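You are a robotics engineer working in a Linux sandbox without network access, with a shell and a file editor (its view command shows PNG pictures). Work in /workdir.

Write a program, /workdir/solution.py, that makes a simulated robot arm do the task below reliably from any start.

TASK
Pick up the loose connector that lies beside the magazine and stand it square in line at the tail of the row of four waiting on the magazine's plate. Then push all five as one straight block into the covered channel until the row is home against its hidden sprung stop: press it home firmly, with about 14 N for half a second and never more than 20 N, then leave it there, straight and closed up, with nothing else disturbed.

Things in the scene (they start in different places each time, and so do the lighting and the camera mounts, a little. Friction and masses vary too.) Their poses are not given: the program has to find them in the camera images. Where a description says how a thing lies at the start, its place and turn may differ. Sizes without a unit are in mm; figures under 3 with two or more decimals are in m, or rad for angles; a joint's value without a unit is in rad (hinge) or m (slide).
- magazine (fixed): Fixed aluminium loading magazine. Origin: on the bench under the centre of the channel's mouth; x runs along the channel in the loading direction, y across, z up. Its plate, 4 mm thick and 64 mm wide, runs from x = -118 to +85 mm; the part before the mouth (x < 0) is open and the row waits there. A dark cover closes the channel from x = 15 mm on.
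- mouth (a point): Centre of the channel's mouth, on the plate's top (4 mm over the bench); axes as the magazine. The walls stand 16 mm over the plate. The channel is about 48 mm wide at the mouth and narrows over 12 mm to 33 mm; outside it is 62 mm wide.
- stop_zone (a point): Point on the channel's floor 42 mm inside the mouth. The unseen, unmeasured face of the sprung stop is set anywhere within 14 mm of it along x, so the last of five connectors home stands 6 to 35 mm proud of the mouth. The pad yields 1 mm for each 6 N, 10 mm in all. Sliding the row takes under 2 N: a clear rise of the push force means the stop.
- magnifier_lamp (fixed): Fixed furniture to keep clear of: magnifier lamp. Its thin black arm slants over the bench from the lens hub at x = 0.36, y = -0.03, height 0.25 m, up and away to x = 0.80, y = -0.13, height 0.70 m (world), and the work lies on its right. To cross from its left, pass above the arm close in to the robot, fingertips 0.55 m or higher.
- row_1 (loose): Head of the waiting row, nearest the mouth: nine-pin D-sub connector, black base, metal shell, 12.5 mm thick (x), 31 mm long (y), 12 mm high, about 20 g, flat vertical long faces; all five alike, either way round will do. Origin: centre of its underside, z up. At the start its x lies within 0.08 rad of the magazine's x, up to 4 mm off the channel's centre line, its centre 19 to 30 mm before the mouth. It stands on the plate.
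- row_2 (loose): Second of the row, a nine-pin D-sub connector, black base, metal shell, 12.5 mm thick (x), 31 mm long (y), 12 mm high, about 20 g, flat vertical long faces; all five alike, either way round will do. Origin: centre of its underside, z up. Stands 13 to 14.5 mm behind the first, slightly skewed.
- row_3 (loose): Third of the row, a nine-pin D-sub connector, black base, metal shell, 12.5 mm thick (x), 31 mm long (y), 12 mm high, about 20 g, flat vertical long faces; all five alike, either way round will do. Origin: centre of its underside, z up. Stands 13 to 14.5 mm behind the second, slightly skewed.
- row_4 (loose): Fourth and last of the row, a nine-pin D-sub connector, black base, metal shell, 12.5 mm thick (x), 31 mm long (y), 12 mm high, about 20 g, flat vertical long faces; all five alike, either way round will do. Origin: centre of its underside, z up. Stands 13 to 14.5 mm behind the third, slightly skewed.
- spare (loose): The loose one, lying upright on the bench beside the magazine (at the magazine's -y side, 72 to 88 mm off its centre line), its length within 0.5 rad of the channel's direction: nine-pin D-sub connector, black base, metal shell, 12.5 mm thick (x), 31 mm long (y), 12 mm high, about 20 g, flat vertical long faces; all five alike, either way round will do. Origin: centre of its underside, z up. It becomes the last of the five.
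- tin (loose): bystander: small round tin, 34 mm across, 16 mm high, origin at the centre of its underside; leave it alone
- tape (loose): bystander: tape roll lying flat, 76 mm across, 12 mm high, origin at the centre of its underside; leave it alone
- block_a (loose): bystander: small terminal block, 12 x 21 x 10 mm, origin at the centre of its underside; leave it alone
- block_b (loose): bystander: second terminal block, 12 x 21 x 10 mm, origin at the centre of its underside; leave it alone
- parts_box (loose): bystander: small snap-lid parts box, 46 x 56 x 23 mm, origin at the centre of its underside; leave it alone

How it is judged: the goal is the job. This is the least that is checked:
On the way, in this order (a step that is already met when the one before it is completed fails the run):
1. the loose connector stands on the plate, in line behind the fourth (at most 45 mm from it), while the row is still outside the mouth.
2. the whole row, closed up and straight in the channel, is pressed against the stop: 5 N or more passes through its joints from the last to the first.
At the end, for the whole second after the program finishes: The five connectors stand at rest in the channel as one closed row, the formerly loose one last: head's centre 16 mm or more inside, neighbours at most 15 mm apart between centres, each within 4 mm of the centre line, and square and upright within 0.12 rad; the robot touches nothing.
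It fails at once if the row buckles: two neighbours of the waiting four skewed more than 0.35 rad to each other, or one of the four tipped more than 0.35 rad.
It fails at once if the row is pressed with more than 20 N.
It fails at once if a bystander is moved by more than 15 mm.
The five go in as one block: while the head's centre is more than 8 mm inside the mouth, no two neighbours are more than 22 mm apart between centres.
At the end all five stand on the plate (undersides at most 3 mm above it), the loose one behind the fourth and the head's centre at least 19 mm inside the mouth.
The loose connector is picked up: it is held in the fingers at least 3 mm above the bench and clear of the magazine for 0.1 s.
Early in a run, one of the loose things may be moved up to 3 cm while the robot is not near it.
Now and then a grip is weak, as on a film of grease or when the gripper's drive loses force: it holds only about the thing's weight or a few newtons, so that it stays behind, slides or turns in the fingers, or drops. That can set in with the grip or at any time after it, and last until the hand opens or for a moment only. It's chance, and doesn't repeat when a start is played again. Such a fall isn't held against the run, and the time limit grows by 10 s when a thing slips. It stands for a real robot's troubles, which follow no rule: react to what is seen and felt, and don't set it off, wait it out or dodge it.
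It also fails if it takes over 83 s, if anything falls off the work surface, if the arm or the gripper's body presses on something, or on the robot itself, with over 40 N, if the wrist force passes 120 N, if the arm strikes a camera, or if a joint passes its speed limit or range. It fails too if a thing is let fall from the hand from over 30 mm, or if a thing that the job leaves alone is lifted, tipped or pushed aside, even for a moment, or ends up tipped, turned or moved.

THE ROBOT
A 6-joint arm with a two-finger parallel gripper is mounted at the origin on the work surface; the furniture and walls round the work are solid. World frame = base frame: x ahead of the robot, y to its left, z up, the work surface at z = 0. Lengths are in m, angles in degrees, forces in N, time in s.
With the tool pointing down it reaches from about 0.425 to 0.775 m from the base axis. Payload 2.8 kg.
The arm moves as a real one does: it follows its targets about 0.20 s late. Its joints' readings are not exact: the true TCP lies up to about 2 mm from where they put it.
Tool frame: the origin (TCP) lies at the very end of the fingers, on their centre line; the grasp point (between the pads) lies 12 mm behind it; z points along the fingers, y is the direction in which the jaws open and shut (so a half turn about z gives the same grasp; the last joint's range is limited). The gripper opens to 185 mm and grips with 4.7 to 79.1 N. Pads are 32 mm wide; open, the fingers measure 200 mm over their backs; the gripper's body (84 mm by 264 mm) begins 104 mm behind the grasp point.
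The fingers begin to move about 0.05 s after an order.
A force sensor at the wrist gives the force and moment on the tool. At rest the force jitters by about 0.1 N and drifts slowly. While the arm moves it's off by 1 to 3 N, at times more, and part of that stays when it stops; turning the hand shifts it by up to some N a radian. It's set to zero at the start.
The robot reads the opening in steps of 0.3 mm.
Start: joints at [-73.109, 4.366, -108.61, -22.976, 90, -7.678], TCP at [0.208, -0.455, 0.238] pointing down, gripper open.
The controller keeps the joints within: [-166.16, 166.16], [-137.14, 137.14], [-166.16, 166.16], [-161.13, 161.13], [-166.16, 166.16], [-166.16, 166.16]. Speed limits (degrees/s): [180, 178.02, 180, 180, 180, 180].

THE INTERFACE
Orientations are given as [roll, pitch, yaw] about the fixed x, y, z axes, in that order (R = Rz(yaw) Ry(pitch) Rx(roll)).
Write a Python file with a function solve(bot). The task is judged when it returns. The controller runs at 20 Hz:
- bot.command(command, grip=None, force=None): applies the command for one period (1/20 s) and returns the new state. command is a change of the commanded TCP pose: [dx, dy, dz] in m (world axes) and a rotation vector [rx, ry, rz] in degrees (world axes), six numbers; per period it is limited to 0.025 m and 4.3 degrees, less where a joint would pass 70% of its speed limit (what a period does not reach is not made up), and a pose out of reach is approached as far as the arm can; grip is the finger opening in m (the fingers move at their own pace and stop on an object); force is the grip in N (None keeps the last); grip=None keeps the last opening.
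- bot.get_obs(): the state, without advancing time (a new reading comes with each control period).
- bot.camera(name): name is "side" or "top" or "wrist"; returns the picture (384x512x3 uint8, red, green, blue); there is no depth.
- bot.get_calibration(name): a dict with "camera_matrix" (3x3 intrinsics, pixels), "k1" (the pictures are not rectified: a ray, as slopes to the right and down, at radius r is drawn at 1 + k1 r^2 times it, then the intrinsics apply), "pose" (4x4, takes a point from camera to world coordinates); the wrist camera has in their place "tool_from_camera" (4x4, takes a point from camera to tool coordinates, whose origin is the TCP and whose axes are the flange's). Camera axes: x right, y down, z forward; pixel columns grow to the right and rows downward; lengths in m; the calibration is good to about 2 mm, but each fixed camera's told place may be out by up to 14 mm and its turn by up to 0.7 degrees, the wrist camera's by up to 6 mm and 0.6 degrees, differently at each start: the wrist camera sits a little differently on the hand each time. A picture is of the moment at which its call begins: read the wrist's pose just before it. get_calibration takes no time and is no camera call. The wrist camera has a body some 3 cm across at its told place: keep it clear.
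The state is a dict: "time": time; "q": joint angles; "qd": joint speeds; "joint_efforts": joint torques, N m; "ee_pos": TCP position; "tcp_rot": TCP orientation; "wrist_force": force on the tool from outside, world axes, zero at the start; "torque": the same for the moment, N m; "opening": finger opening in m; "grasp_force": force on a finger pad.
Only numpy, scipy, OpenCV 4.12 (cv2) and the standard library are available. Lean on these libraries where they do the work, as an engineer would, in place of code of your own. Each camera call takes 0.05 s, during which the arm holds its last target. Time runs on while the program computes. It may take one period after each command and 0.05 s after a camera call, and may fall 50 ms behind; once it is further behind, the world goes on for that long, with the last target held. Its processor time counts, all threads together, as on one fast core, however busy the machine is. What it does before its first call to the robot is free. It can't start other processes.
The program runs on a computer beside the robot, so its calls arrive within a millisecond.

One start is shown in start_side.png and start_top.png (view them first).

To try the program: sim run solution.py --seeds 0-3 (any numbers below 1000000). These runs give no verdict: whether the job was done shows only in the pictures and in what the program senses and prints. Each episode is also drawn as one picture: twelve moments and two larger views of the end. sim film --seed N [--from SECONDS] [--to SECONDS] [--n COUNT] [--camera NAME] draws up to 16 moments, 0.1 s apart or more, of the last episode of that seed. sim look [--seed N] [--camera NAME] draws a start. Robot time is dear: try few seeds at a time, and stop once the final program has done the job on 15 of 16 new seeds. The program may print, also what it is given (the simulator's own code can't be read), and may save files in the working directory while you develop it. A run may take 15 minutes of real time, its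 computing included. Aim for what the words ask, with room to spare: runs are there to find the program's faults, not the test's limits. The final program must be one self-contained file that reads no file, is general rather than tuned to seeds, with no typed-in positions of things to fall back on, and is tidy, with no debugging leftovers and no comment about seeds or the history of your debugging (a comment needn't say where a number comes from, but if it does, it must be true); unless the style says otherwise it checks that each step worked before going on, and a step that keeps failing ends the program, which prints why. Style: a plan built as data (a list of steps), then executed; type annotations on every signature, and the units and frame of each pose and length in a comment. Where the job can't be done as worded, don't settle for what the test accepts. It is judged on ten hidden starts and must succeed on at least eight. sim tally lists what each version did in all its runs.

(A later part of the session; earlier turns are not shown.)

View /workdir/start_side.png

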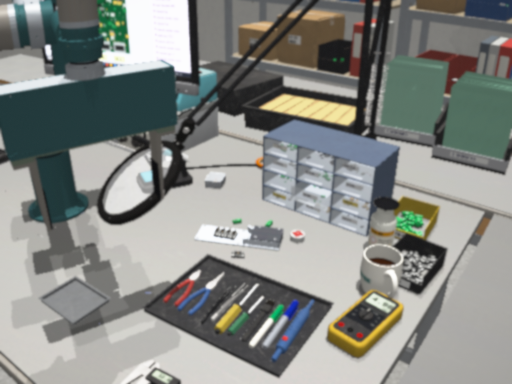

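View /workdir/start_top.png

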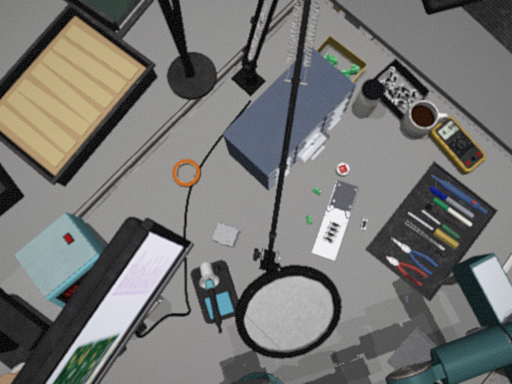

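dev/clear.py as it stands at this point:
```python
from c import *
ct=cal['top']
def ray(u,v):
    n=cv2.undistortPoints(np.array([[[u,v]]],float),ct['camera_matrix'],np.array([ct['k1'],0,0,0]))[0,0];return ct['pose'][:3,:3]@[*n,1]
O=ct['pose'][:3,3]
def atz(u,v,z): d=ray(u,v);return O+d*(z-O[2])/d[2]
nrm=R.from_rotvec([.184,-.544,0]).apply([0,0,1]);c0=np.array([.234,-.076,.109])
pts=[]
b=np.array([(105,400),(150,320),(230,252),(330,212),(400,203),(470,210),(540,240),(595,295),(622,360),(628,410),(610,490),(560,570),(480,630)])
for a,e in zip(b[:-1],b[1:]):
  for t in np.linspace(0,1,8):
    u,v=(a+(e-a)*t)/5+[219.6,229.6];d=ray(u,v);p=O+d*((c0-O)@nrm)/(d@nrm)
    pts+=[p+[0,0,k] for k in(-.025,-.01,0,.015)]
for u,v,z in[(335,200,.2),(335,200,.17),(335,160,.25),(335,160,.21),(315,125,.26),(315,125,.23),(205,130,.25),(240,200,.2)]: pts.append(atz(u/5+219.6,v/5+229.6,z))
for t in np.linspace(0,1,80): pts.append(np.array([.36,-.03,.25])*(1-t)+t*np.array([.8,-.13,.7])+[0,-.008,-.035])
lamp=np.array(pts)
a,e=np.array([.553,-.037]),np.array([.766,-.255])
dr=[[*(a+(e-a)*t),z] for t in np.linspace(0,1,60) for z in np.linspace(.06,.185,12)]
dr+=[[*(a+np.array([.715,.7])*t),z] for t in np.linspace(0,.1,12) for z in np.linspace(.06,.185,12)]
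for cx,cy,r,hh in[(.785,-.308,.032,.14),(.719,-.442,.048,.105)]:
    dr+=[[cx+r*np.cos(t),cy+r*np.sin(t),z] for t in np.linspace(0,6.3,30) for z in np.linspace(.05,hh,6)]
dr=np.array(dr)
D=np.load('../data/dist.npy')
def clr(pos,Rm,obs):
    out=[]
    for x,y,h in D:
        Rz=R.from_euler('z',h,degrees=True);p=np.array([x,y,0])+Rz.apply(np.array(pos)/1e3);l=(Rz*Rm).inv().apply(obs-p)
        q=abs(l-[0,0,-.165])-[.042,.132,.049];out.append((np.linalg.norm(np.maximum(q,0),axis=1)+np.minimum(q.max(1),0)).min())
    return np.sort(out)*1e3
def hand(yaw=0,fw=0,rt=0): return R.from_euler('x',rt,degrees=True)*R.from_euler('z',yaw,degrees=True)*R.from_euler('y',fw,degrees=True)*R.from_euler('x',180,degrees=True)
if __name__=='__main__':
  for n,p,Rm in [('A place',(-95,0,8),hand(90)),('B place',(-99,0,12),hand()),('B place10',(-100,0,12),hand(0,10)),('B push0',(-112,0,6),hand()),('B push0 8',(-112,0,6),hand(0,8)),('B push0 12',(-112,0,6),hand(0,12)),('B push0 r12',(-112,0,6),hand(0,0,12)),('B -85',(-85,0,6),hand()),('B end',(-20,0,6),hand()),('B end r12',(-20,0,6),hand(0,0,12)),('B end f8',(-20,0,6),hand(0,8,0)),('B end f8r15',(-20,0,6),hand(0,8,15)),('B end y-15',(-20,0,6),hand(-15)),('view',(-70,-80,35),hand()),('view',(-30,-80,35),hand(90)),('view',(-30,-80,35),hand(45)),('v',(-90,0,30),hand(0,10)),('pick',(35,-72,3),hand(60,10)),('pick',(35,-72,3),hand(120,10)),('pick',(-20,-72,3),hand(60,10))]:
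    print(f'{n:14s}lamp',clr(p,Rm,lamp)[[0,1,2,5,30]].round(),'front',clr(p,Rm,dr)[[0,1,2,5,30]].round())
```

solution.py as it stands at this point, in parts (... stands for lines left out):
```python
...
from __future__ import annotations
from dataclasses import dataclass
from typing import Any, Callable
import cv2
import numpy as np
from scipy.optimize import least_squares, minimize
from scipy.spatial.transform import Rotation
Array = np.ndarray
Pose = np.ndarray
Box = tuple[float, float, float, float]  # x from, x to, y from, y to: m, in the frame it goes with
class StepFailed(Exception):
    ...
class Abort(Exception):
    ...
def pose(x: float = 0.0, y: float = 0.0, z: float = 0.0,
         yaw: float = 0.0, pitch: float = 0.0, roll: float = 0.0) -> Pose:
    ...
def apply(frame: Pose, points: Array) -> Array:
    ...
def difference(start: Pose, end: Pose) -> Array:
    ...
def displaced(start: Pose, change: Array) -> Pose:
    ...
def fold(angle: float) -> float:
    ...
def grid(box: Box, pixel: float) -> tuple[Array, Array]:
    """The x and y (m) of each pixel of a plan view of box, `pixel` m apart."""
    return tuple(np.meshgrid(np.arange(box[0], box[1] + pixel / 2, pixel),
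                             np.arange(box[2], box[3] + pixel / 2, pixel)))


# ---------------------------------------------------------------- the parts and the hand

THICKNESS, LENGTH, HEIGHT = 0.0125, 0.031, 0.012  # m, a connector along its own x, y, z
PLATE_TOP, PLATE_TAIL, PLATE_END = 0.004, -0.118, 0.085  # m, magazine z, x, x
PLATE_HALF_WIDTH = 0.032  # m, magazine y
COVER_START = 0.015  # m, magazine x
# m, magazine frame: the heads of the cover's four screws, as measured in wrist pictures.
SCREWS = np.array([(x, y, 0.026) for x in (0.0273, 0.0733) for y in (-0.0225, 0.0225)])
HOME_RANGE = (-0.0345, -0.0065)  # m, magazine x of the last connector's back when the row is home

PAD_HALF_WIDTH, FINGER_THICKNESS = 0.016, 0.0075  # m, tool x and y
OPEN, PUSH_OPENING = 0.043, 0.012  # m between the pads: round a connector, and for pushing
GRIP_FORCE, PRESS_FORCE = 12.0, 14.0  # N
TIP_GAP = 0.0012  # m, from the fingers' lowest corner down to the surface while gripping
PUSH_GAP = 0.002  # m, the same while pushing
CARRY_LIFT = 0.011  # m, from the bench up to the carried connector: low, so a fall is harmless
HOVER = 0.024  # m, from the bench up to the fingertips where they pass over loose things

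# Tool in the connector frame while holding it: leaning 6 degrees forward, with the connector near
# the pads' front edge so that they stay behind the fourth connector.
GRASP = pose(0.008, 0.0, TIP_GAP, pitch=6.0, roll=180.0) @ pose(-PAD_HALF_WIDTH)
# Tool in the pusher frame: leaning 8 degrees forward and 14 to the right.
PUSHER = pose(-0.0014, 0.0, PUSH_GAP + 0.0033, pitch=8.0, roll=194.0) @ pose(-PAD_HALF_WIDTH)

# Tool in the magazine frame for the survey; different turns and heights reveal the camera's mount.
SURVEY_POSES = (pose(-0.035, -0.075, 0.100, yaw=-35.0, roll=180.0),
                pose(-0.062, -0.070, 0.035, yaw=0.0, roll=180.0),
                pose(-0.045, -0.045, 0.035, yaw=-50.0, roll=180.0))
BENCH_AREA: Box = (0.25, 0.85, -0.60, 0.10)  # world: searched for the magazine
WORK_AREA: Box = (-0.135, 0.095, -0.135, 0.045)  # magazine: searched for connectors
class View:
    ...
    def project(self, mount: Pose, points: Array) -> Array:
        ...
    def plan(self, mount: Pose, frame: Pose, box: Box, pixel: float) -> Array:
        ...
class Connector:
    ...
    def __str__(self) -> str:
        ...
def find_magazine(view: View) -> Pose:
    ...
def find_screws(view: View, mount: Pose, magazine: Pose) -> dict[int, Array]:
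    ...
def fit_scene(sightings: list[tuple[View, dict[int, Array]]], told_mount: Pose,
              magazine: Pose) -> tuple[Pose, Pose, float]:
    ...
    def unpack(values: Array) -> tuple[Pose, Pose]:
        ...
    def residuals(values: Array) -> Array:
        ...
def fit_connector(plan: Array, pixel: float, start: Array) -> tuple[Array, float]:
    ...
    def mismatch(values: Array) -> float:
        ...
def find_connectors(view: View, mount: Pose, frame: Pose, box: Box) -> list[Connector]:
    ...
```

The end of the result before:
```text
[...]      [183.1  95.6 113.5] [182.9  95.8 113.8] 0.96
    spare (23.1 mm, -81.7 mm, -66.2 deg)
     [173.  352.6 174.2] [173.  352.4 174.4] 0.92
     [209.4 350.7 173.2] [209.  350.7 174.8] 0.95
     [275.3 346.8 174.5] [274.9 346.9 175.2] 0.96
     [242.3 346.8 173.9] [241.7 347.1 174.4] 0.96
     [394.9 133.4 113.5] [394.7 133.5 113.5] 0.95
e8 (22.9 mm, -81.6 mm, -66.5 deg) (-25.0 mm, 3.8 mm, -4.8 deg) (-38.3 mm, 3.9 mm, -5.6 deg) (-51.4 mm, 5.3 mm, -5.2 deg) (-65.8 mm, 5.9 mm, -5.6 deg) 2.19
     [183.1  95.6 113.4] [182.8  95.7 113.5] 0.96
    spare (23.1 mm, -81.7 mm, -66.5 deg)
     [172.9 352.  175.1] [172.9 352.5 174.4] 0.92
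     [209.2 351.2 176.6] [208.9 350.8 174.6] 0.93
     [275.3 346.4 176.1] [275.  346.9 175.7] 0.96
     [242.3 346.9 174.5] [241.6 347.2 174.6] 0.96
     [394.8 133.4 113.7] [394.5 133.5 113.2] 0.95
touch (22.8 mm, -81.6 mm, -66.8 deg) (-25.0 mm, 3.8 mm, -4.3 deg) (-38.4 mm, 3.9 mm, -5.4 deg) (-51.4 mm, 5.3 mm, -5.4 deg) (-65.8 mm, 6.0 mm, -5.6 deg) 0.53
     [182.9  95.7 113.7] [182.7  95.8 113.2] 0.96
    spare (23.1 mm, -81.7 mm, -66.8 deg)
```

```bash
cd /workdir; cat >> solution.py <<'E'


# ---------------------------------------------------------------- the arm

class Arm:
    """Pose targets, guarded moves and force readings on top of the robot's interface."""

    PERIOD = 0.05  # s

    def __init__(self, bot: Any) -> None:
        self.bot = bot
        self.state = bot.get_obs()
        self.target = self.tool  # world: where the tool should be
        self.sent = self.tool  # world: the sum of the commands so far
        self.trim = np.zeros(6)  # m and degrees, world axes: added to cancel the standing error
        self.forces = [self.state["wrist_force"]]  # N, world axes, one per period

    @property
    def tool(self) -> Pose:
        """Measured world pose of the tool."""
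        roll, pitch, yaw = self.state["tcp_rot"]
        return pose(*self.state["ee_pos"], yaw=yaw, pitch=pitch, roll=roll)

    def tick(self, target: Pose | None = None, grip: float | None = None) -> None:
        """Run one period towards a world pose and a finger opening (m); None keeps the last."""
        if target is not None:
            self.target = target
        goal = displaced(self.target, self.trim)
        self.state = self.bot.command(difference(self.sent, goal), grip=grip, force=GRIP_FORCE)
        self.sent = goal
        self.forces.append(self.state["wrist_force"])

    def wait(self, seconds: float) -> None:
        for _ in range(round(seconds / self.PERIOD)):
            self.tick()

    def force_jump(self) -> Array:
        """Change of the wrist force (N, world axes) over the last half second: free of drift."""
        return self.forces[-1] - np.median(self.forces[-14:][:7], axis=0)

    def rest_force(self) -> Array:
        """Mean wrist force (N, world axes) while standing still."""
        self.wait(0.3)
        return np.mean(self.forces[-6:], axis=0)

    def move(self, goal: Pose, speed: float = 0.12, turn_rate: float = 55.0, grip: float | None = None,
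             watch: Callable[[], None] | None = None) -> None:
        """Go straight to a world pose at a mean speed (m/s, degrees/s); back off from a knock."""
        start, change = self.target, difference(self.target, goal)
        seconds = max(np.linalg.norm(change[:3]) / speed, np.linalg.norm(change[3:]) / turn_rate, 0.25)
        shares = (1.0 - np.cos(np.linspace(0.0, np.pi, int(seconds / self.PERIOD) + 2)[1:])) / 2.0
        trail = [self.tool]
        for share in shares:
            self.tick(displaced(start, change * share), grip)
            trail.append(self.tool)
            if np.linalg.norm(self.force_jump()) > 15.0:
                for earlier in trail[::-1][:6]:
                    self.tick(earlier)
                raise Abort("the hand ran into something")
            if watch:
                watch()

    def settle(self, tolerance: float = 0.0004) -> None:
        """Wait until the tool rests within `tolerance` (m) of its target, trimming the error away."""
        self.wait(0.35)
        for _ in range(24):
            before = self.state["ee_pos"]
            self.tick()
            error = difference(self.tool, self.target)
            if np.linalg.norm(self.state["ee_pos"] - before) < 0.0002:
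                if np.linalg.norm(error[:3]) < tolerance:
                    return
                self.trim += 0.12 * error

    def set_opening(self, opening: float) -> None:
        """Move the fingers gently to `opening` (m), or until they stop on something."""
        start = self.state["opening"]
        for width in np.linspace(start, opening, int(abs(opening - start) / 0.002) + 2):
            self.tick(grip=width)
        self.wait(0.2)

    def touch_down(self, expected: float, rebound: float) -> float:
        """Sink until contact, expected at TCP world height `expected` (m), and rise by `rebound` (m).

        Returns how much higher (m) than expected the contact was.
        """
        self.forces = self.forces[-3:]
        while self.force_jump()[2] < 2.0:
            height = self.target[2, 3] - expected
            if height < -0.006:
                raise StepFailed("found no surface below the hand")
            speed = 0.010 if height > 0.003 else 0.0028
            self.tick(pose(z=-speed * self.PERIOD) @ self.target)
        contact = self.tool[2, 3]
        self.tick(pose(z=contact + rebound - self.target[2, 3]) @ self.target)
        self.wait(0.35)
        return contact - expected

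    def look(self) -> View:
        """A wrist picture with the tool's pose at that moment."""
        self.state = self.bot.get_obs()
        tool = self.tool
        return View(self.bot.camera("wrist"), self.bot.get_calibration("wrist"), tool)


# ---------------------------------------------------------------- the job

class Job:
    """What is known about the scene, and the steps that act on it."""

    def __init__(self, bot: Any) -> None:
        self.bot = bot
        self.arm = Arm(bot)
        self.told_mount = bot.get_calibration("wrist")["tool_from_camera"]  # camera in the tool frame
        self.mount = self.told_mount  # the same, as fitted
        self.magazine = np.eye(4)  # world
        self.level = 0.0  # m, world z that the arm reads where it touches the bench
        self.sightings: list[tuple[View, dict[int, Array]]] = []
        self.row: list[Connector] = []  # magazine frame, head first
        self.spare = Connector(0.0, 0.0, 0.0)  # magazine frame; its yaw is that of the grasp
        self.in_hand = Connector(0.0, 0.0, 0.0)  # as seen when gripped, nominal connector frame
        self.pusher = np.zeros(2)  # m, magazine x and y of the pusher frame

    # -- helpers

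    def world(self, local: Pose) -> Pose:
        """World pose, as the arm reads it, of a pose in the magazine frame."""
        return pose(z=self.level) @ self.magazine @ local

    def holding(self, x: float, y: float, z: float, yaw: float = 0.0) -> Pose:
        """World pose of the tool that holds a connector at this pose in the magazine frame."""
        return self.world(pose(x, y, z, yaw) @ GRASP)

    def pushing(self, x: float, y: float, lift: float = 0.0) -> Pose:
        """World pose of the tool with the pusher at magazine x, y and `lift` over the plate (m)."""
        return self.world(pose(x, y, PLATE_TOP + lift) @ PUSHER)

    def rise(self) -> None:
        """Bring the fingertips straight up to where they clear all loose things."""
        height = self.level + HOVER - self.arm.target[2, 3]
        if height > 0.001:
            self.arm.move(pose(z=height) @ self.arm.target, speed=0.05)

    def refine(self, view: View) -> float:
        """Add a view's screws to the fit of camera and magazine; returns its rms (pixels)."""
        screws = find_screws(view, self.mount, self.magazine)
        if len(screws) >= (2 if self.sightings else 3):
            self.sightings.append((view, screws))
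        if not self.sightings:
            return np.inf
        self.mount, self.magazine, rms = fit_scene(self.sightings, self.told_mount, self.magazine)
        return rms

    def on_plate(self, view: View) -> list[Connector]:
        """The connectors seen in the lane before the cover, head first, in the magazine frame."""
        lane = (PLATE_TAIL - 0.005, COVER_START, -0.030, 0.030)
        return find_connectors(view, self.mount, self.magazine @ pose(z=PLATE_TOP), lane)

    def loose_one(self, view: View) -> Connector | None:
        """The connector that is not one of the row, on the bench or the plate (magazine frame)."""
        for seen in find_connectors(view, self.mount, self.magazine, WORK_AREA):
            if all(np.hypot(seen.x - other.x, seen.y - other.y) > 0.007 for other in self.row):
                if abs(seen.y) > PLATE_HALF_WIDTH:
                    return seen
                box = (seen.x - 0.02, seen.x + 0.02, seen.y - 0.02, seen.y + 0.02)
                near = find_connectors(view, self.mount, self.magazine @ pose(z=PLATE_TOP), box)
                return min(near, key=lambda c: np.hypot(c.x - seen.x, c.y - seen.y), default=None)
        return None

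    def held_one(self) -> Connector | None:
        """The connector as seen between the fingers, relative to where it should be held."""
        view = self.arm.look()
        frame = view.carrier @ np.linalg.inv(GRASP)
        seen = find_connectors(view, self.mount, frame, (-0.016, 0.016, -0.022, 0.022))
        return min(seen, key=lambda connector: abs(connector.x), default=None)

    def is_gripping(self) -> bool:
        return abs(self.arm.state["opening"] - LENGTH) < 0.002

    def feel_grip(self) -> None:
        if not self.is_gripping():
            raise StepFailed("the connector is not between the fingers")

    def has_slipped(self) -> bool:
        seen = self.held_one()
        return (seen is None or abs(seen.x - self.in_hand.x) > 0.0012
                or abs(seen.yaw - self.in_hand.yaw) > 6.0)

    def choose_grasp(self, spare: Connector) -> float:
        """Take the spare's pose, turned the way that suits the hand; returns the floor's z (m).

        The fingers stick out on the side away from the camera. That side faces the magazine, and so
        away from the tool tray, unless there is no room for it.
        """
        half = OPEN / 2 + FINGER_THICKNESS
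        corners = [(GRASP[0, 3] + x, y, 0.0) for x in (-PAD_HALF_WIDTH, PAD_HALF_WIDTH) for y in (-half, half)]

        def over_plate(yaw: float) -> bool:
            return apply(pose(spare.x, spare.y, yaw=yaw), corners)[:, 1].max() > -PLATE_HALF_WIDTH - 0.002

        yaw = fold(spare.yaw + 45.0) - 45.0
        if yaw < -45.0 and over_plate(yaw):
            yaw += 180.0
        self.spare = Connector(spare.x, spare.y, yaw)
        return PLATE_TOP if over_plate(yaw) else 0.0

    def slot(self) -> tuple[float, float]:
        """Magazine x, y (m) at which to stand the spare: in line, fingers clear of the fourth."""
        fourth = self.row[3]
        return min(fourth.x - 0.018, -0.086), fourth.y

    def push_force(self, zero: Array) -> float:
        """Force (N) with which the fingers push along the channel, over the reading `zero`."""
        return float((zero - self.arm.state["wrist_force"]) @ self.magazine[:3, 0])

    def pusher_x(self) -> float:
        """Measured magazine x (m) of the pusher frame."""
        return float((np.linalg.inv(self.magazine) @ self.arm.tool @ np.linalg.inv(PUSHER))[0, 3])

    def advance(self, to_x: float, to_y: float, speed: float, zero: Array) -> bool:
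        """Push to magazine x, edging to y (m), at `speed` (m/s); False if the force rises first."""
        while self.pusher[0] < to_x:
            step = speed * Arm.PERIOD
            self.pusher += step, np.clip(to_y - self.pusher[1], -0.22 * step, 0.22 * step)
            self.arm.tick(self.pushing(*self.pusher))
            if self.push_force(zero) > 5.0:
                self.pusher[0] = self.pusher_x() - 0.002
                self.arm.tick(self.pushing(*self.pusher))
                self.arm.wait(0.4)
                return False
        return True

    def centred_y(self, tail: list[Connector]) -> float:
        """Magazine y (m) of the pusher that brings these connectors onto the centre line."""
        return self.pusher[1] - float(np.mean([connector.y for connector in tail]))

    # -- steps

    def locate_magazine(self) -> None:
        view = View(self.bot.camera("top"), self.bot.get_calibration("top"), np.eye(4))
        self.magazine = find_magazine(view)

    def survey(self) -> None:
        """Fit the magazine and the wrist camera's mount from close by, and measure the row."""
        views = []
        for local in SURVEY_POSES:
            self.arm.move(self.world(local), speed=0.15, grip=0.0)
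            self.arm.settle(0.001)
            views.append(self.arm.look())
            rms = self.refine(views[-1])
            if rms > 0.6:
                self.sightings.clear()
                raise StepFailed("the cover's screws were not seen clearly")
        rows = [[c for c in self.on_plate(view) if abs(c.y) < 0.012] for view in views]
        rows = [row for row in rows if len(row) == 4]
        if not rows or len(self.sightings) < len(views):
            raise StepFailed("did not see the magazine from all sides with a row of four on it")
        self.row = rows[-1]

    def find_spare(self) -> None:
        """With an empty hand, find the loose connector and hover over it."""
        if self.is_gripping():
            self.arm.touch_down(self.holding(0.0, 0.0, 0.0)[2, 3], 0.0)
            self.arm.set_opening(OPEN)
        self.rise()
        for local in (None, *SURVEY_POSES):
            if local is not None:
                self.arm.move(self.world(local))
            self.arm.settle(0.001)
            if spare := self.loose_one(self.arm.look()):
                break
        else:
            raise StepFailed("no upright loose connector near the magazine")
        self.choose_grasp(spare)
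        self.arm.move(self.holding(spare.x, spare.y, HOVER, self.spare.yaw), grip=OPEN)
        self.arm.settle(0.001)

    def grip_spare(self) -> None:
        """Look once more from straight above, feel for the floor, and close on the ends."""
        view = self.arm.look()
        self.refine(view)
        spare, hovered = self.loose_one(view), self.spare
        if spare is None:
            raise StepFailed("lost sight of the loose connector")
        floor = self.choose_grasp(spare)
        x, y, yaw = self.spare.x, self.spare.y, self.spare.yaw
        if np.hypot(x - hovered.x, y - hovered.y) > 0.005 or abs(yaw - hovered.yaw) > 15.0:
            raise StepFailed("the loose connector has moved")
        self.arm.move(self.holding(x, y, floor + HEIGHT + 0.001, yaw), speed=0.04)
        self.arm.settle()
        high = self.arm.touch_down(self.holding(x, y, floor - TIP_GAP, yaw)[2, 3], TIP_GAP)
        if high > 0.007:
            raise StepFailed("the fingers landed on something beside the connector")
        self.level = float(np.clip(self.level + high, -0.0025, 0.0025))
        self.arm.set_opening(LENGTH - 0.006)
        self.arm.tick(grip=0.0)
        self.arm.wait(0.15)
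        self.feel_grip()
        seen = self.held_one()
        if seen is None or abs(seen.x) > 0.005 or abs(seen.yaw) > 8.0:
            raise StepFailed(f"the connector sits badly in the fingers: {seen}")
        self.in_hand = seen

    def carry_spare(self) -> None:
        """Carry it low round the row to just above its place, checking the grip on the way."""
        x, y, yaw = self.spare.x, self.spare.y, self.spare.yaw
        slot_x, slot_y = self.slot()
        route = [(x, y, yaw)]  # magazine frame: m, m, degrees
        if x > -0.060:
            if y > -0.068:
                route.append((x, -0.072, yaw))
            route.append((-0.055, -0.066, 0.0))
        route.append((slot_x, max(route[-1][1], -0.050), 0.0))
        for index, (x, y, yaw) in enumerate(route):
            self.arm.move(self.holding(x, y, CARRY_LIFT, yaw), speed=0.06 if index else 0.025,
                          turn_rate=45.0, watch=self.feel_grip)
            if index in (0, len(route) - 1):
                self.arm.wait(0.3)
                if self.has_slipped():
                    raise StepFailed("the connector slipped in the fingers")
        self.arm.move(self.holding(slot_x, slot_y, CARRY_LIFT), speed=0.045, watch=self.feel_grip)
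        self.arm.settle()

    def stand_spare(self) -> None:
        """Set it down on the plate, let go, and see that it stands in line."""
        x, y = self.slot()
        self.arm.touch_down(self.holding(x, y, PLATE_TOP)[2, 3], 0.0002)
        self.arm.set_opening(OPEN)
        self.arm.move(self.holding(x - 0.012, y, PLATE_TOP + 0.004), speed=0.03)
        self.arm.settle(0.001)
        seen = self.on_plate(self.arm.look())
        if len(seen) != 5:
            raise StepFailed(f"see {len(seen)} connectors on the plate, not five")
        self.row, self.spare = seen[:4], seen[4]
        if (abs(self.spare.y - self.row[3].y) > 0.003 or abs(self.spare.yaw) > 6.0
                or self.row[3].x - self.spare.x > 0.040):
            raise StepFailed(f"the connector stands out of line at {self.spare}")

    def get_behind(self) -> None:
        """Make a pusher of the fingers behind the row, just clear of the plate."""
        self.pusher = np.array([self.spare.x - THICKNESS / 2 - 0.004, self.spare.y])
        self.arm.move(self.holding(self.pusher[0] - 0.009, self.pusher[1], PLATE_TOP + 0.004), speed=0.03)
        self.arm.wait(0.2)
        self.arm.move(self.pushing(*self.pusher, lift=0.004), turn_rate=15.0, grip=PUSH_OPENING)
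        self.arm.settle()
        high = self.arm.touch_down(self.pushing(*self.pusher, lift=-PUSH_GAP)[2, 3], PUSH_GAP)
        self.level += high
        if abs(self.level) > 0.005:
            raise Abort("the fingers did not come down on the plate")

    def push_in(self) -> None:
        """Close the row up, steer it onto the centre line, and slide it in as far as the stop."""
        zero = self.arm.rest_force()
        closed_x = self.row[0].x - 4.5 * THICKNESS
        mouth_x = -5 * THICKNESS
        aim = self.centred_y([*self.row[2:], self.spare])
        free = (self.advance(closed_x, self.pusher[1], 0.015, zero)
                and self.advance(mouth_x, aim, 0.012, zero)
                and self.advance(mouth_x + 0.012, aim, 0.006, zero))
        if free:
            self.arm.wait(0.3)
            aim = self.centred_y(self.on_plate(self.arm.look())[-3:] or [Connector(0.0, self.pusher[1], 0.0)])
            if self.advance(HOME_RANGE[1] + 0.006, aim, 0.006, zero):
                raise Abort("felt no stop where it must be")
        if self.pusher_x() < HOME_RANGE[0] - 0.005:
            raise StepFailed("the row caught short of the stop")

    def press_home(self) -> None:
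        """From a fresh force zero just off the row, press with PRESS_FORCE and ease off again."""
        zero = self.arm.rest_force()
        start, held = self.pusher[0], 0.0
        for _ in range(160):
            error = PRESS_FORCE - self.push_force(zero)
            held = held + Arm.PERIOD if abs(error) < 1.0 else 0.0
            if held > 0.6 or self.pusher[0] > HOME_RANGE[1] + 0.008:
                break
            self.pusher[0] += np.clip(2.2e-5 * error, -0.0005, 0.00016)
            self.arm.tick(self.pushing(*self.pusher))
        self.pusher[0] = max(start, self.pusher[0] - 0.006) - 0.001
        self.arm.move(self.pushing(*self.pusher), speed=0.005)
        self.arm.wait(0.3)
        if held <= 0.6:
            raise StepFailed("the press did not reach a steady force")

    def withdraw(self) -> None:
        """Back away, and see that what shows of the row is straight, closed up and home."""
        self.arm.move(self.pushing(self.pusher[0] - 0.015, self.pusher[1], lift=0.010), speed=0.03)
        self.arm.settle(0.001)
        seen = self.on_plate(self.arm.look())
        print("row at the end:", *seen)
        if not seen or seen[-1].x - THICKNESS / 2 < HOME_RANGE[0] - 0.003:
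            raise Abort("the row is not home")
        if any(abs(connector.y) > 0.004 or abs(connector.yaw) > 6.9 for connector in seen):
            raise Abort("the row is not straight")
        if any(ahead.x - behind.x > 0.015 for ahead, behind in zip(seen, seen[1:])):
            raise Abort("the row is not closed up")


@dataclass(frozen=True)
class Step:
    name: str
    action: Callable[[Job], None]  # raises StepFailed if its own check fails
    back_to: str  # name of the step to go on from after a failure
    tries: int


PLAN = [
    Step("locate the magazine", Job.locate_magazine, "locate the magazine", 3),
    Step("survey", Job.survey, "survey", 3),
    Step("find the spare", Job.find_spare, "find the spare", 2),
    Step("grip the spare", Job.grip_spare, "find the spare", 4),
    Step("carry the spare", Job.carry_spare, "find the spare", 4),
    Step("stand the spare", Job.stand_spare, "find the spare", 3),
    Step("get behind the row", Job.get_behind, "get behind the row", 2),
    Step("push the row in", Job.push_in, "push the row in", 3),
    Step("press it home", Job.press_home, "press it home", 2),
    Step("withdraw", Job.withdraw, "withdraw", 1),
]


def solve(bot: Any) -> None:
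    cv2.setNumThreads(1)
    job = Job(bot)
    names = [step.name for step in PLAN]
    failures = dict.fromkeys(names, 0)
    index = 0
    while index < len(PLAN):
        step = PLAN[index]
        try:
            step.action(job)
            index += 1
        except (StepFailed, Abort) as problem:
            failures[step.name] += 1
            print(f"{job.arm.state['time']:.1f} s, {step.name}: {problem}")
            if isinstance(problem, Abort) or failures[step.name] >= step.tries:
                print(f"stopped: could not {step.name}")
                return
            index = names.index(step.back_to)
    print("done: the row is home")
E
sed -i 's/^HOVER = 0.024/HOVER = 0.030/' solution.py
cat > dev/tail.py <<'E'


# ======== development wrapper
import pickle, os, time as _t
_solve = solve
class _Bot:
    def __init__(s, b): s.b=b; s.log=[]; s.shots=[]; s.step=''; s.job=None
    def get_obs(s): return s.b.get_obs()
    def get_calibration(s, n): return s.b.get_calibration(n)
    def command(s, c, grip=None, force=None):
        o=s.b.command(c, grip=grip, force=force); s.log.append(dict(o, step=s.step, target=s.job.arm.target.copy(), trim=s.job.arm.trim.copy())); return o
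    def camera(s, n):
        o=s.b.get_obs(); im=s.b.camera(n); s.shots.append((s.step, n, o, im)); return im
def solve(bot):
    b=_Bot(bot)
    def wrap(st):
        def f(job):
            b.job=job; b.step=st.name
            try: st.action(job)
            finally:
                x={'survey':lambda:f"mag {difference(np.eye(4),job.magazine)[[0,1,5]].round(3)} row "+' '.join(map(str,job.row)),
                   'grip the spare':lambda:f"{job.spare} inhand {job.in_hand} level {job.level*1e3:.1f} open {job.arm.state['opening']*1e3:.1f}",
                   'stand the spare':lambda:' '.join(map(str,job.row+[job.spare])),
                   'get behind the row':lambda:f"level {job.level*1e3:.1f}",
                   'push the row in':lambda:f"pusher {(job.pusher*1e3).round(1)}"}.get(st.name)
                if x: print(f"[{job.arm.state['time']:.1f}] {st.name}: {x()}")
        return Step(st.name, f, st.back_to, st.tries)
    PLAN[:]=[wrap(s) for s in PLAN]
    try: _solve(b)
    finally:
        j=b.job; tag=f"{j.magazine[0,3]*1e3:.0f}_{-j.magazine[1,3]*1e3:.0f}"
        print('log', tag)
        pickle.dump(dict(log=b.log, shots=b.shots, mag=j.magazine, mount=j.mount, level=j.level, cal={n:bot.get_calibration(n) for n in ('top','wrist')}), open(f'/workdir/data/r_{tag}.pkl','wb'))
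E
cat > dev/mk.sh <<'E'
cd /workdir; cat solution.py dev/tail.py > devrun.py
E
cat > dev/paths.py <<'E'
import sys;sys.path.insert(0,'/workdir')
from clear import *
import solution as S
def show(n,P):
    Rm=R.from_matrix(P[:3,:3]);p=P[:3,3]*1e3
    print(f'{n:14s}lamp',clr(p,Rm,lamp)[[0,1,2,5,30]].round(),'front',clr(p,Rm,dr)[[0,1,2,5,30]].round())
for P in S.SURVEY_POSES:show('survey',P)
for a in[(.035,-.088,0,-119),(.035,-.088,0,-90),(.035,-.072,0,-61),(-.02,-.072,0,-119),(-.02,-.072,.03,-119),(-.02,-.072,.01,-90),(-.02,-.07,.01,-40),(-.055,-.066,.011,0),(-.091,-.05,.011,0),(-.086,.005,.011,0),(-.091,0.005,.011,0),(-.098,0,.008,0),(-.103,0,.008,0),(-.11,0,.008,0)]:show(str(a),S.pose(*a)@S.GRASP)
for a in[(-.101,0,.008),(-.096,0,.008),(-.035,0,.004),(-.004,0,.004)]:show(str(a),S.pose(*a)@S.PUSHER)
c=np.array([[x,y,0] for x in(-.016,.016) for y in(-.0135,-.006,.006,.0135)]);print(S.apply(S.PUSHER,c)*1e3);print(S.apply(S.GRASP,c)*1e3)
E
cd dev; python3 paths.py
```

```text
survey        lamp [ 75.  82.  82.  92. 147.] front [ 70.  74.  80.  82. 101.]
survey        lamp [ 39.  43.  48.  50. 104.] front [ 67.  72.  79.  83. 100.]
survey        lamp [-1.  9. 17. 35. 96.] front [42. 46. 50. 52. 72.]
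(0.035, -0.088, 0, -119)lamp [ 60.  62.  63.  85. 132.] front [12. 13. 13. 14. 43.]
(0.035, -0.088, 0, -90)lamp [ 64.  68.  69.  90. 136.] front [ 9.  9.  9.  9. 38.]
(0.035, -0.072, 0, -61)lamp [ 71.  77.  83. 107. 156.] front [ 9.  9.  9. 12. 46.]
(-0.02, -0.072, 0, -119)lamp [ 5.  6.  6. 29. 76.] front [23. 27. 29. 31. 92.]
(-0.02, -0.072, 0.03, -119)lamp [ 5.  8.  8. 29. 76.] front [ 50.  52.  53.  54. 102.]
(-0.02, -0.072, 0.01, -90)lamp [ 7. 13. 14. 33. 79.] front [25. 28. 29. 32. 94.]
(-0.02, -0.07, 0.01, -40)lamp [ 54.  65.  76.  93. 156.] front [56. 59. 62. 64. 82.]
(-0.055, -0.066, 0.011, 0)lamp [ 60.  62.  67.  73. 117.] front [57. 63. 69. 73. 91.]
(-0.091, -0.05, 0.011, 0)lamp [24. 26. 37. 40. 82.] front [53. 60. 67. 73. 89.]
(-0.086, 0.005, 0.011, 0)lamp [16. 31. 31. 42. 79.] front [ 7. 12. 14. 20. 38.]
(-0.091, 0.005, 0.011, 0)lamp [13. 26. 28. 38. 75.] front [ 9. 16. 17. 22. 40.]
(-0.098, 0, 0.008, 0)lamp [ 8. 19. 26. 32. 74.] front [16. 23. 24. 28. 47.]
(-0.103, 0, 0.008, 0)lamp [ 3. 14. 23. 28. 71.] front [18. 25. 27. 30. 49.]
(-0.11, 0, 0.008, 0)lamp [ 2.  7. 17. 22. 67.] front [22. 28. 29. 33. 51.]
(-0.101, 0, 0.008)lamp [11. 11. 16. 24. 69.] front [48. 50. 57. 62. 80.]
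(-0.096, 0, 0.008)lamp [16. 16. 19. 27. 74.] front [44. 48. 55. 61. 78.]
(-0.035, 0, 0.004)lamp [ 64.  66.  66.  68. 122.] front [22. 27. 33. 37. 55.]
(-0.004, 0, 0.004)lamp [ 78.  87.  87.  89. 142.] front [12. 16. 20. 22. 42.]
[[-32.634   13.099   12.9877]
 [-32.8866   5.8218  11.1909]
 [-33.2906  -5.8218   8.3161]
 [-33.5431 -13.099    6.5194]
 [ -0.9455  13.099    8.5342]
 [ -1.198    5.8218   6.7374]
 [ -1.602   -5.8218   3.8626]
 [ -1.8545 -13.099    2.0658]]
[[-23.8247  13.5      4.5449]
 [-23.8247   6.       4.5449]
 [-23.8247  -6.       4.5449]
 [-23.8247 -13.5      4.5449]
 [  8.      13.5      1.2   ]
 [  8.       6.       1.2   ]
 [  8.      -6.       1.2   ]
 [  8.     -13.5      1.2   ]]
```

```bash
cd /workdir; python3 - <<'E'
s=open('solution.py').read()
s=s.replace("pose(-0.045, -0.045, 0.035, yaw=-50.0, roll=180.0)","pose(-0.018, -0.048, 0.035, yaw=-45.0, roll=180.0)")
s=s.replace("""        if x > -0.060:
            if y > -0.068:
                route.append((x, -0.072, yaw))
            route.append((-0.055, -0.066, 0.0))
""","""        if x > -0.060 and y > -0.066:
            route.append((x, -0.070, yaw))
        if x > 0.0 or abs(yaw) > 30.0:
            route.append((0.005, -0.076, 0.0))
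""")
open('solution.py','w').write(s)
E
sh dev/mk.sh
python3 - <<'E'
s=open('/workdir/devrun.py').read()
s=s.replace("""        high = self.arm.touch_down(self.holding(x, y, floor - TIP_GAP""","""        self.arm.move(self.holding(x, y, 0.006, yaw), speed=0.02);self.arm.settle();self.arm.set_opening(0.02);print('high grip',self.arm.state['opening'],self.arm.state['ee_pos']);self.arm.set_opening(OPEN)
        high = self.arm.touch_down(self.holding(x, y, floor - TIP_GAP""")
open('/workdir/devrun.py','w').write(s)
E
sim run devrun.py --seeds 0
```

```text
seed 0: ran (51.41 s, 2.76 s of it while the program computed)
  peaks (forces smoothed over 0.04 s; joint_speed as a share of its limit): {'wrist_N': 15.98, 'joint_speed': 0.45}
  printed:
    [7.1] survey: mag [  0.532  -0.246 -28.033] row (-24.9 mm, 3.7 mm, -4.5 deg) (-38.2 mm, 3.8 mm, -5.5 deg) (-51.3 mm, 5.2 mm, -5.8 deg) (-65.5 mm, 5.9 mm, -5.0 deg)
    high grip 0.028704 [ 0.51405069 -0.32121199  0.00882292]
    [15.9] grip the spare: (22.9 mm, -81.5 mm, -67.0 deg) inhand (-0.1 mm, -0.5 mm, 0.1 deg) level 0.1 open 30.6
    [26.5] stand the spare: (-24.2 mm, 3.7 mm, -4.5 deg) (-37.8 mm, 3.9 mm, -4.3 deg) (-50.7 mm, 5.3 mm, -6.0 deg) (-65.2 mm, 6.1 mm, -5.6 deg) (-85.4 mm, 5.7 mm, 1.4 deg)
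    [30.8] get behind the row: level -0.4
    [43.8] push the row in: pusher [-10.3  -1.4]
    row at the end: (7.2 mm, 0.9 mm, 0.1 deg) (-5.9 mm, 0.1 mm, 0.3 deg)
    done: the row is home
    log 532_246
seed 0 drawn, picture: /workdir/pics/film_3_0.png
1 run
```

View /workdir/pics/film_3_0.png

```bash
cd /workdir/dev; cat > plot.py <<'E'
import sys;sys.path.insert(0,'/workdir')
import pickle,numpy as np,cv2,solution as S
def load(t): return pickle.load(open(f'/workdir/data/r_{t}.pkl','rb'))
def tool(o): r,p,y=o['tcp_rot'];return S.pose(*o['ee_pos'],yaw=y,pitch=p,roll=r)
def chart(t,ys,lo,hi,title,step):
    W,H=1500,230;im=np.full((H,W,3),255,np.uint8);X=lambda v:((v-t[0])/(t[-1]-t[0])*(W-1));Y=lambda v:(H-1-(v-lo)/(hi-lo)*(H-1))
    for g in np.arange(np.ceil(lo/step)*step,hi,step):cv2.line(im,(0,int(Y(g))),(W,int(Y(g))),(220,)*3);cv2.putText(im,f'{g:g}',(0,int(Y(g))),0,.4,(0,0,0))
    for g in range(int(t[0])+1,int(t[-1])+1):
        if g%2==0:cv2.line(im,(int(X(g)),0),(int(X(g)),H),(220,)*3);cv2.putText(im,str(g),(int(X(g)),H-3),0,.4,(0,0,0))
    for y,c in zip(ys.T,[(0,0,255),(0,160,0),(255,0,0)]):cv2.polylines(im,[np.int32(np.c_[X(t),Y(y)])],False,c)
    cv2.putText(im,title,(40,15),0,.5,(0,0,0));return im
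if __name__=='__main__':
  d=load(sys.argv[1]);L=d['log'];t=np.array([l['time'] for l in L]);Rm=d['mag'][:3,:3]
  F=np.array([l['wrist_force'] for l in L])@Rm;E=np.array([l['ee_pos']-l['target'][:3,3] for l in L])@Rm*1e3
  P=(np.array([l['ee_pos'] for l in L])-d['mag'][:3,3])@Rm*1e3;Tr=np.array([l['trim'][:3] for l in L])*1e3
  a=[chart(t,F,-20,15,'force',5),chart(t,E,-4,4,'err',1),chart(t,np.c_[P[:,2],[l['opening']*1e3 for l in L]],0,45,'z,open',5),chart(t,Tr,-3,3,'trim',1)]
  cv2.imwrite('../m.png',np.vstack(a))
  ims=[cv2.resize(s[3][40:310,120:390,::-1],None,fx=1.45,fy=1.45,interpolation=2) for s in d['shots'][1:]]
  ims=[(255*(i/255)**.7).astype(np.uint8) for i in ims]
  while len(ims)%4:ims.append(ims[0]*0)
  cv2.imwrite('../m2.png',np.vstack([np.hstack(ims[i:i+4]) for i in range(0,len(ims),4)]))
E
python3 plot.py 532_246
```

View /workdir/m.png

View /workdir/m2.png

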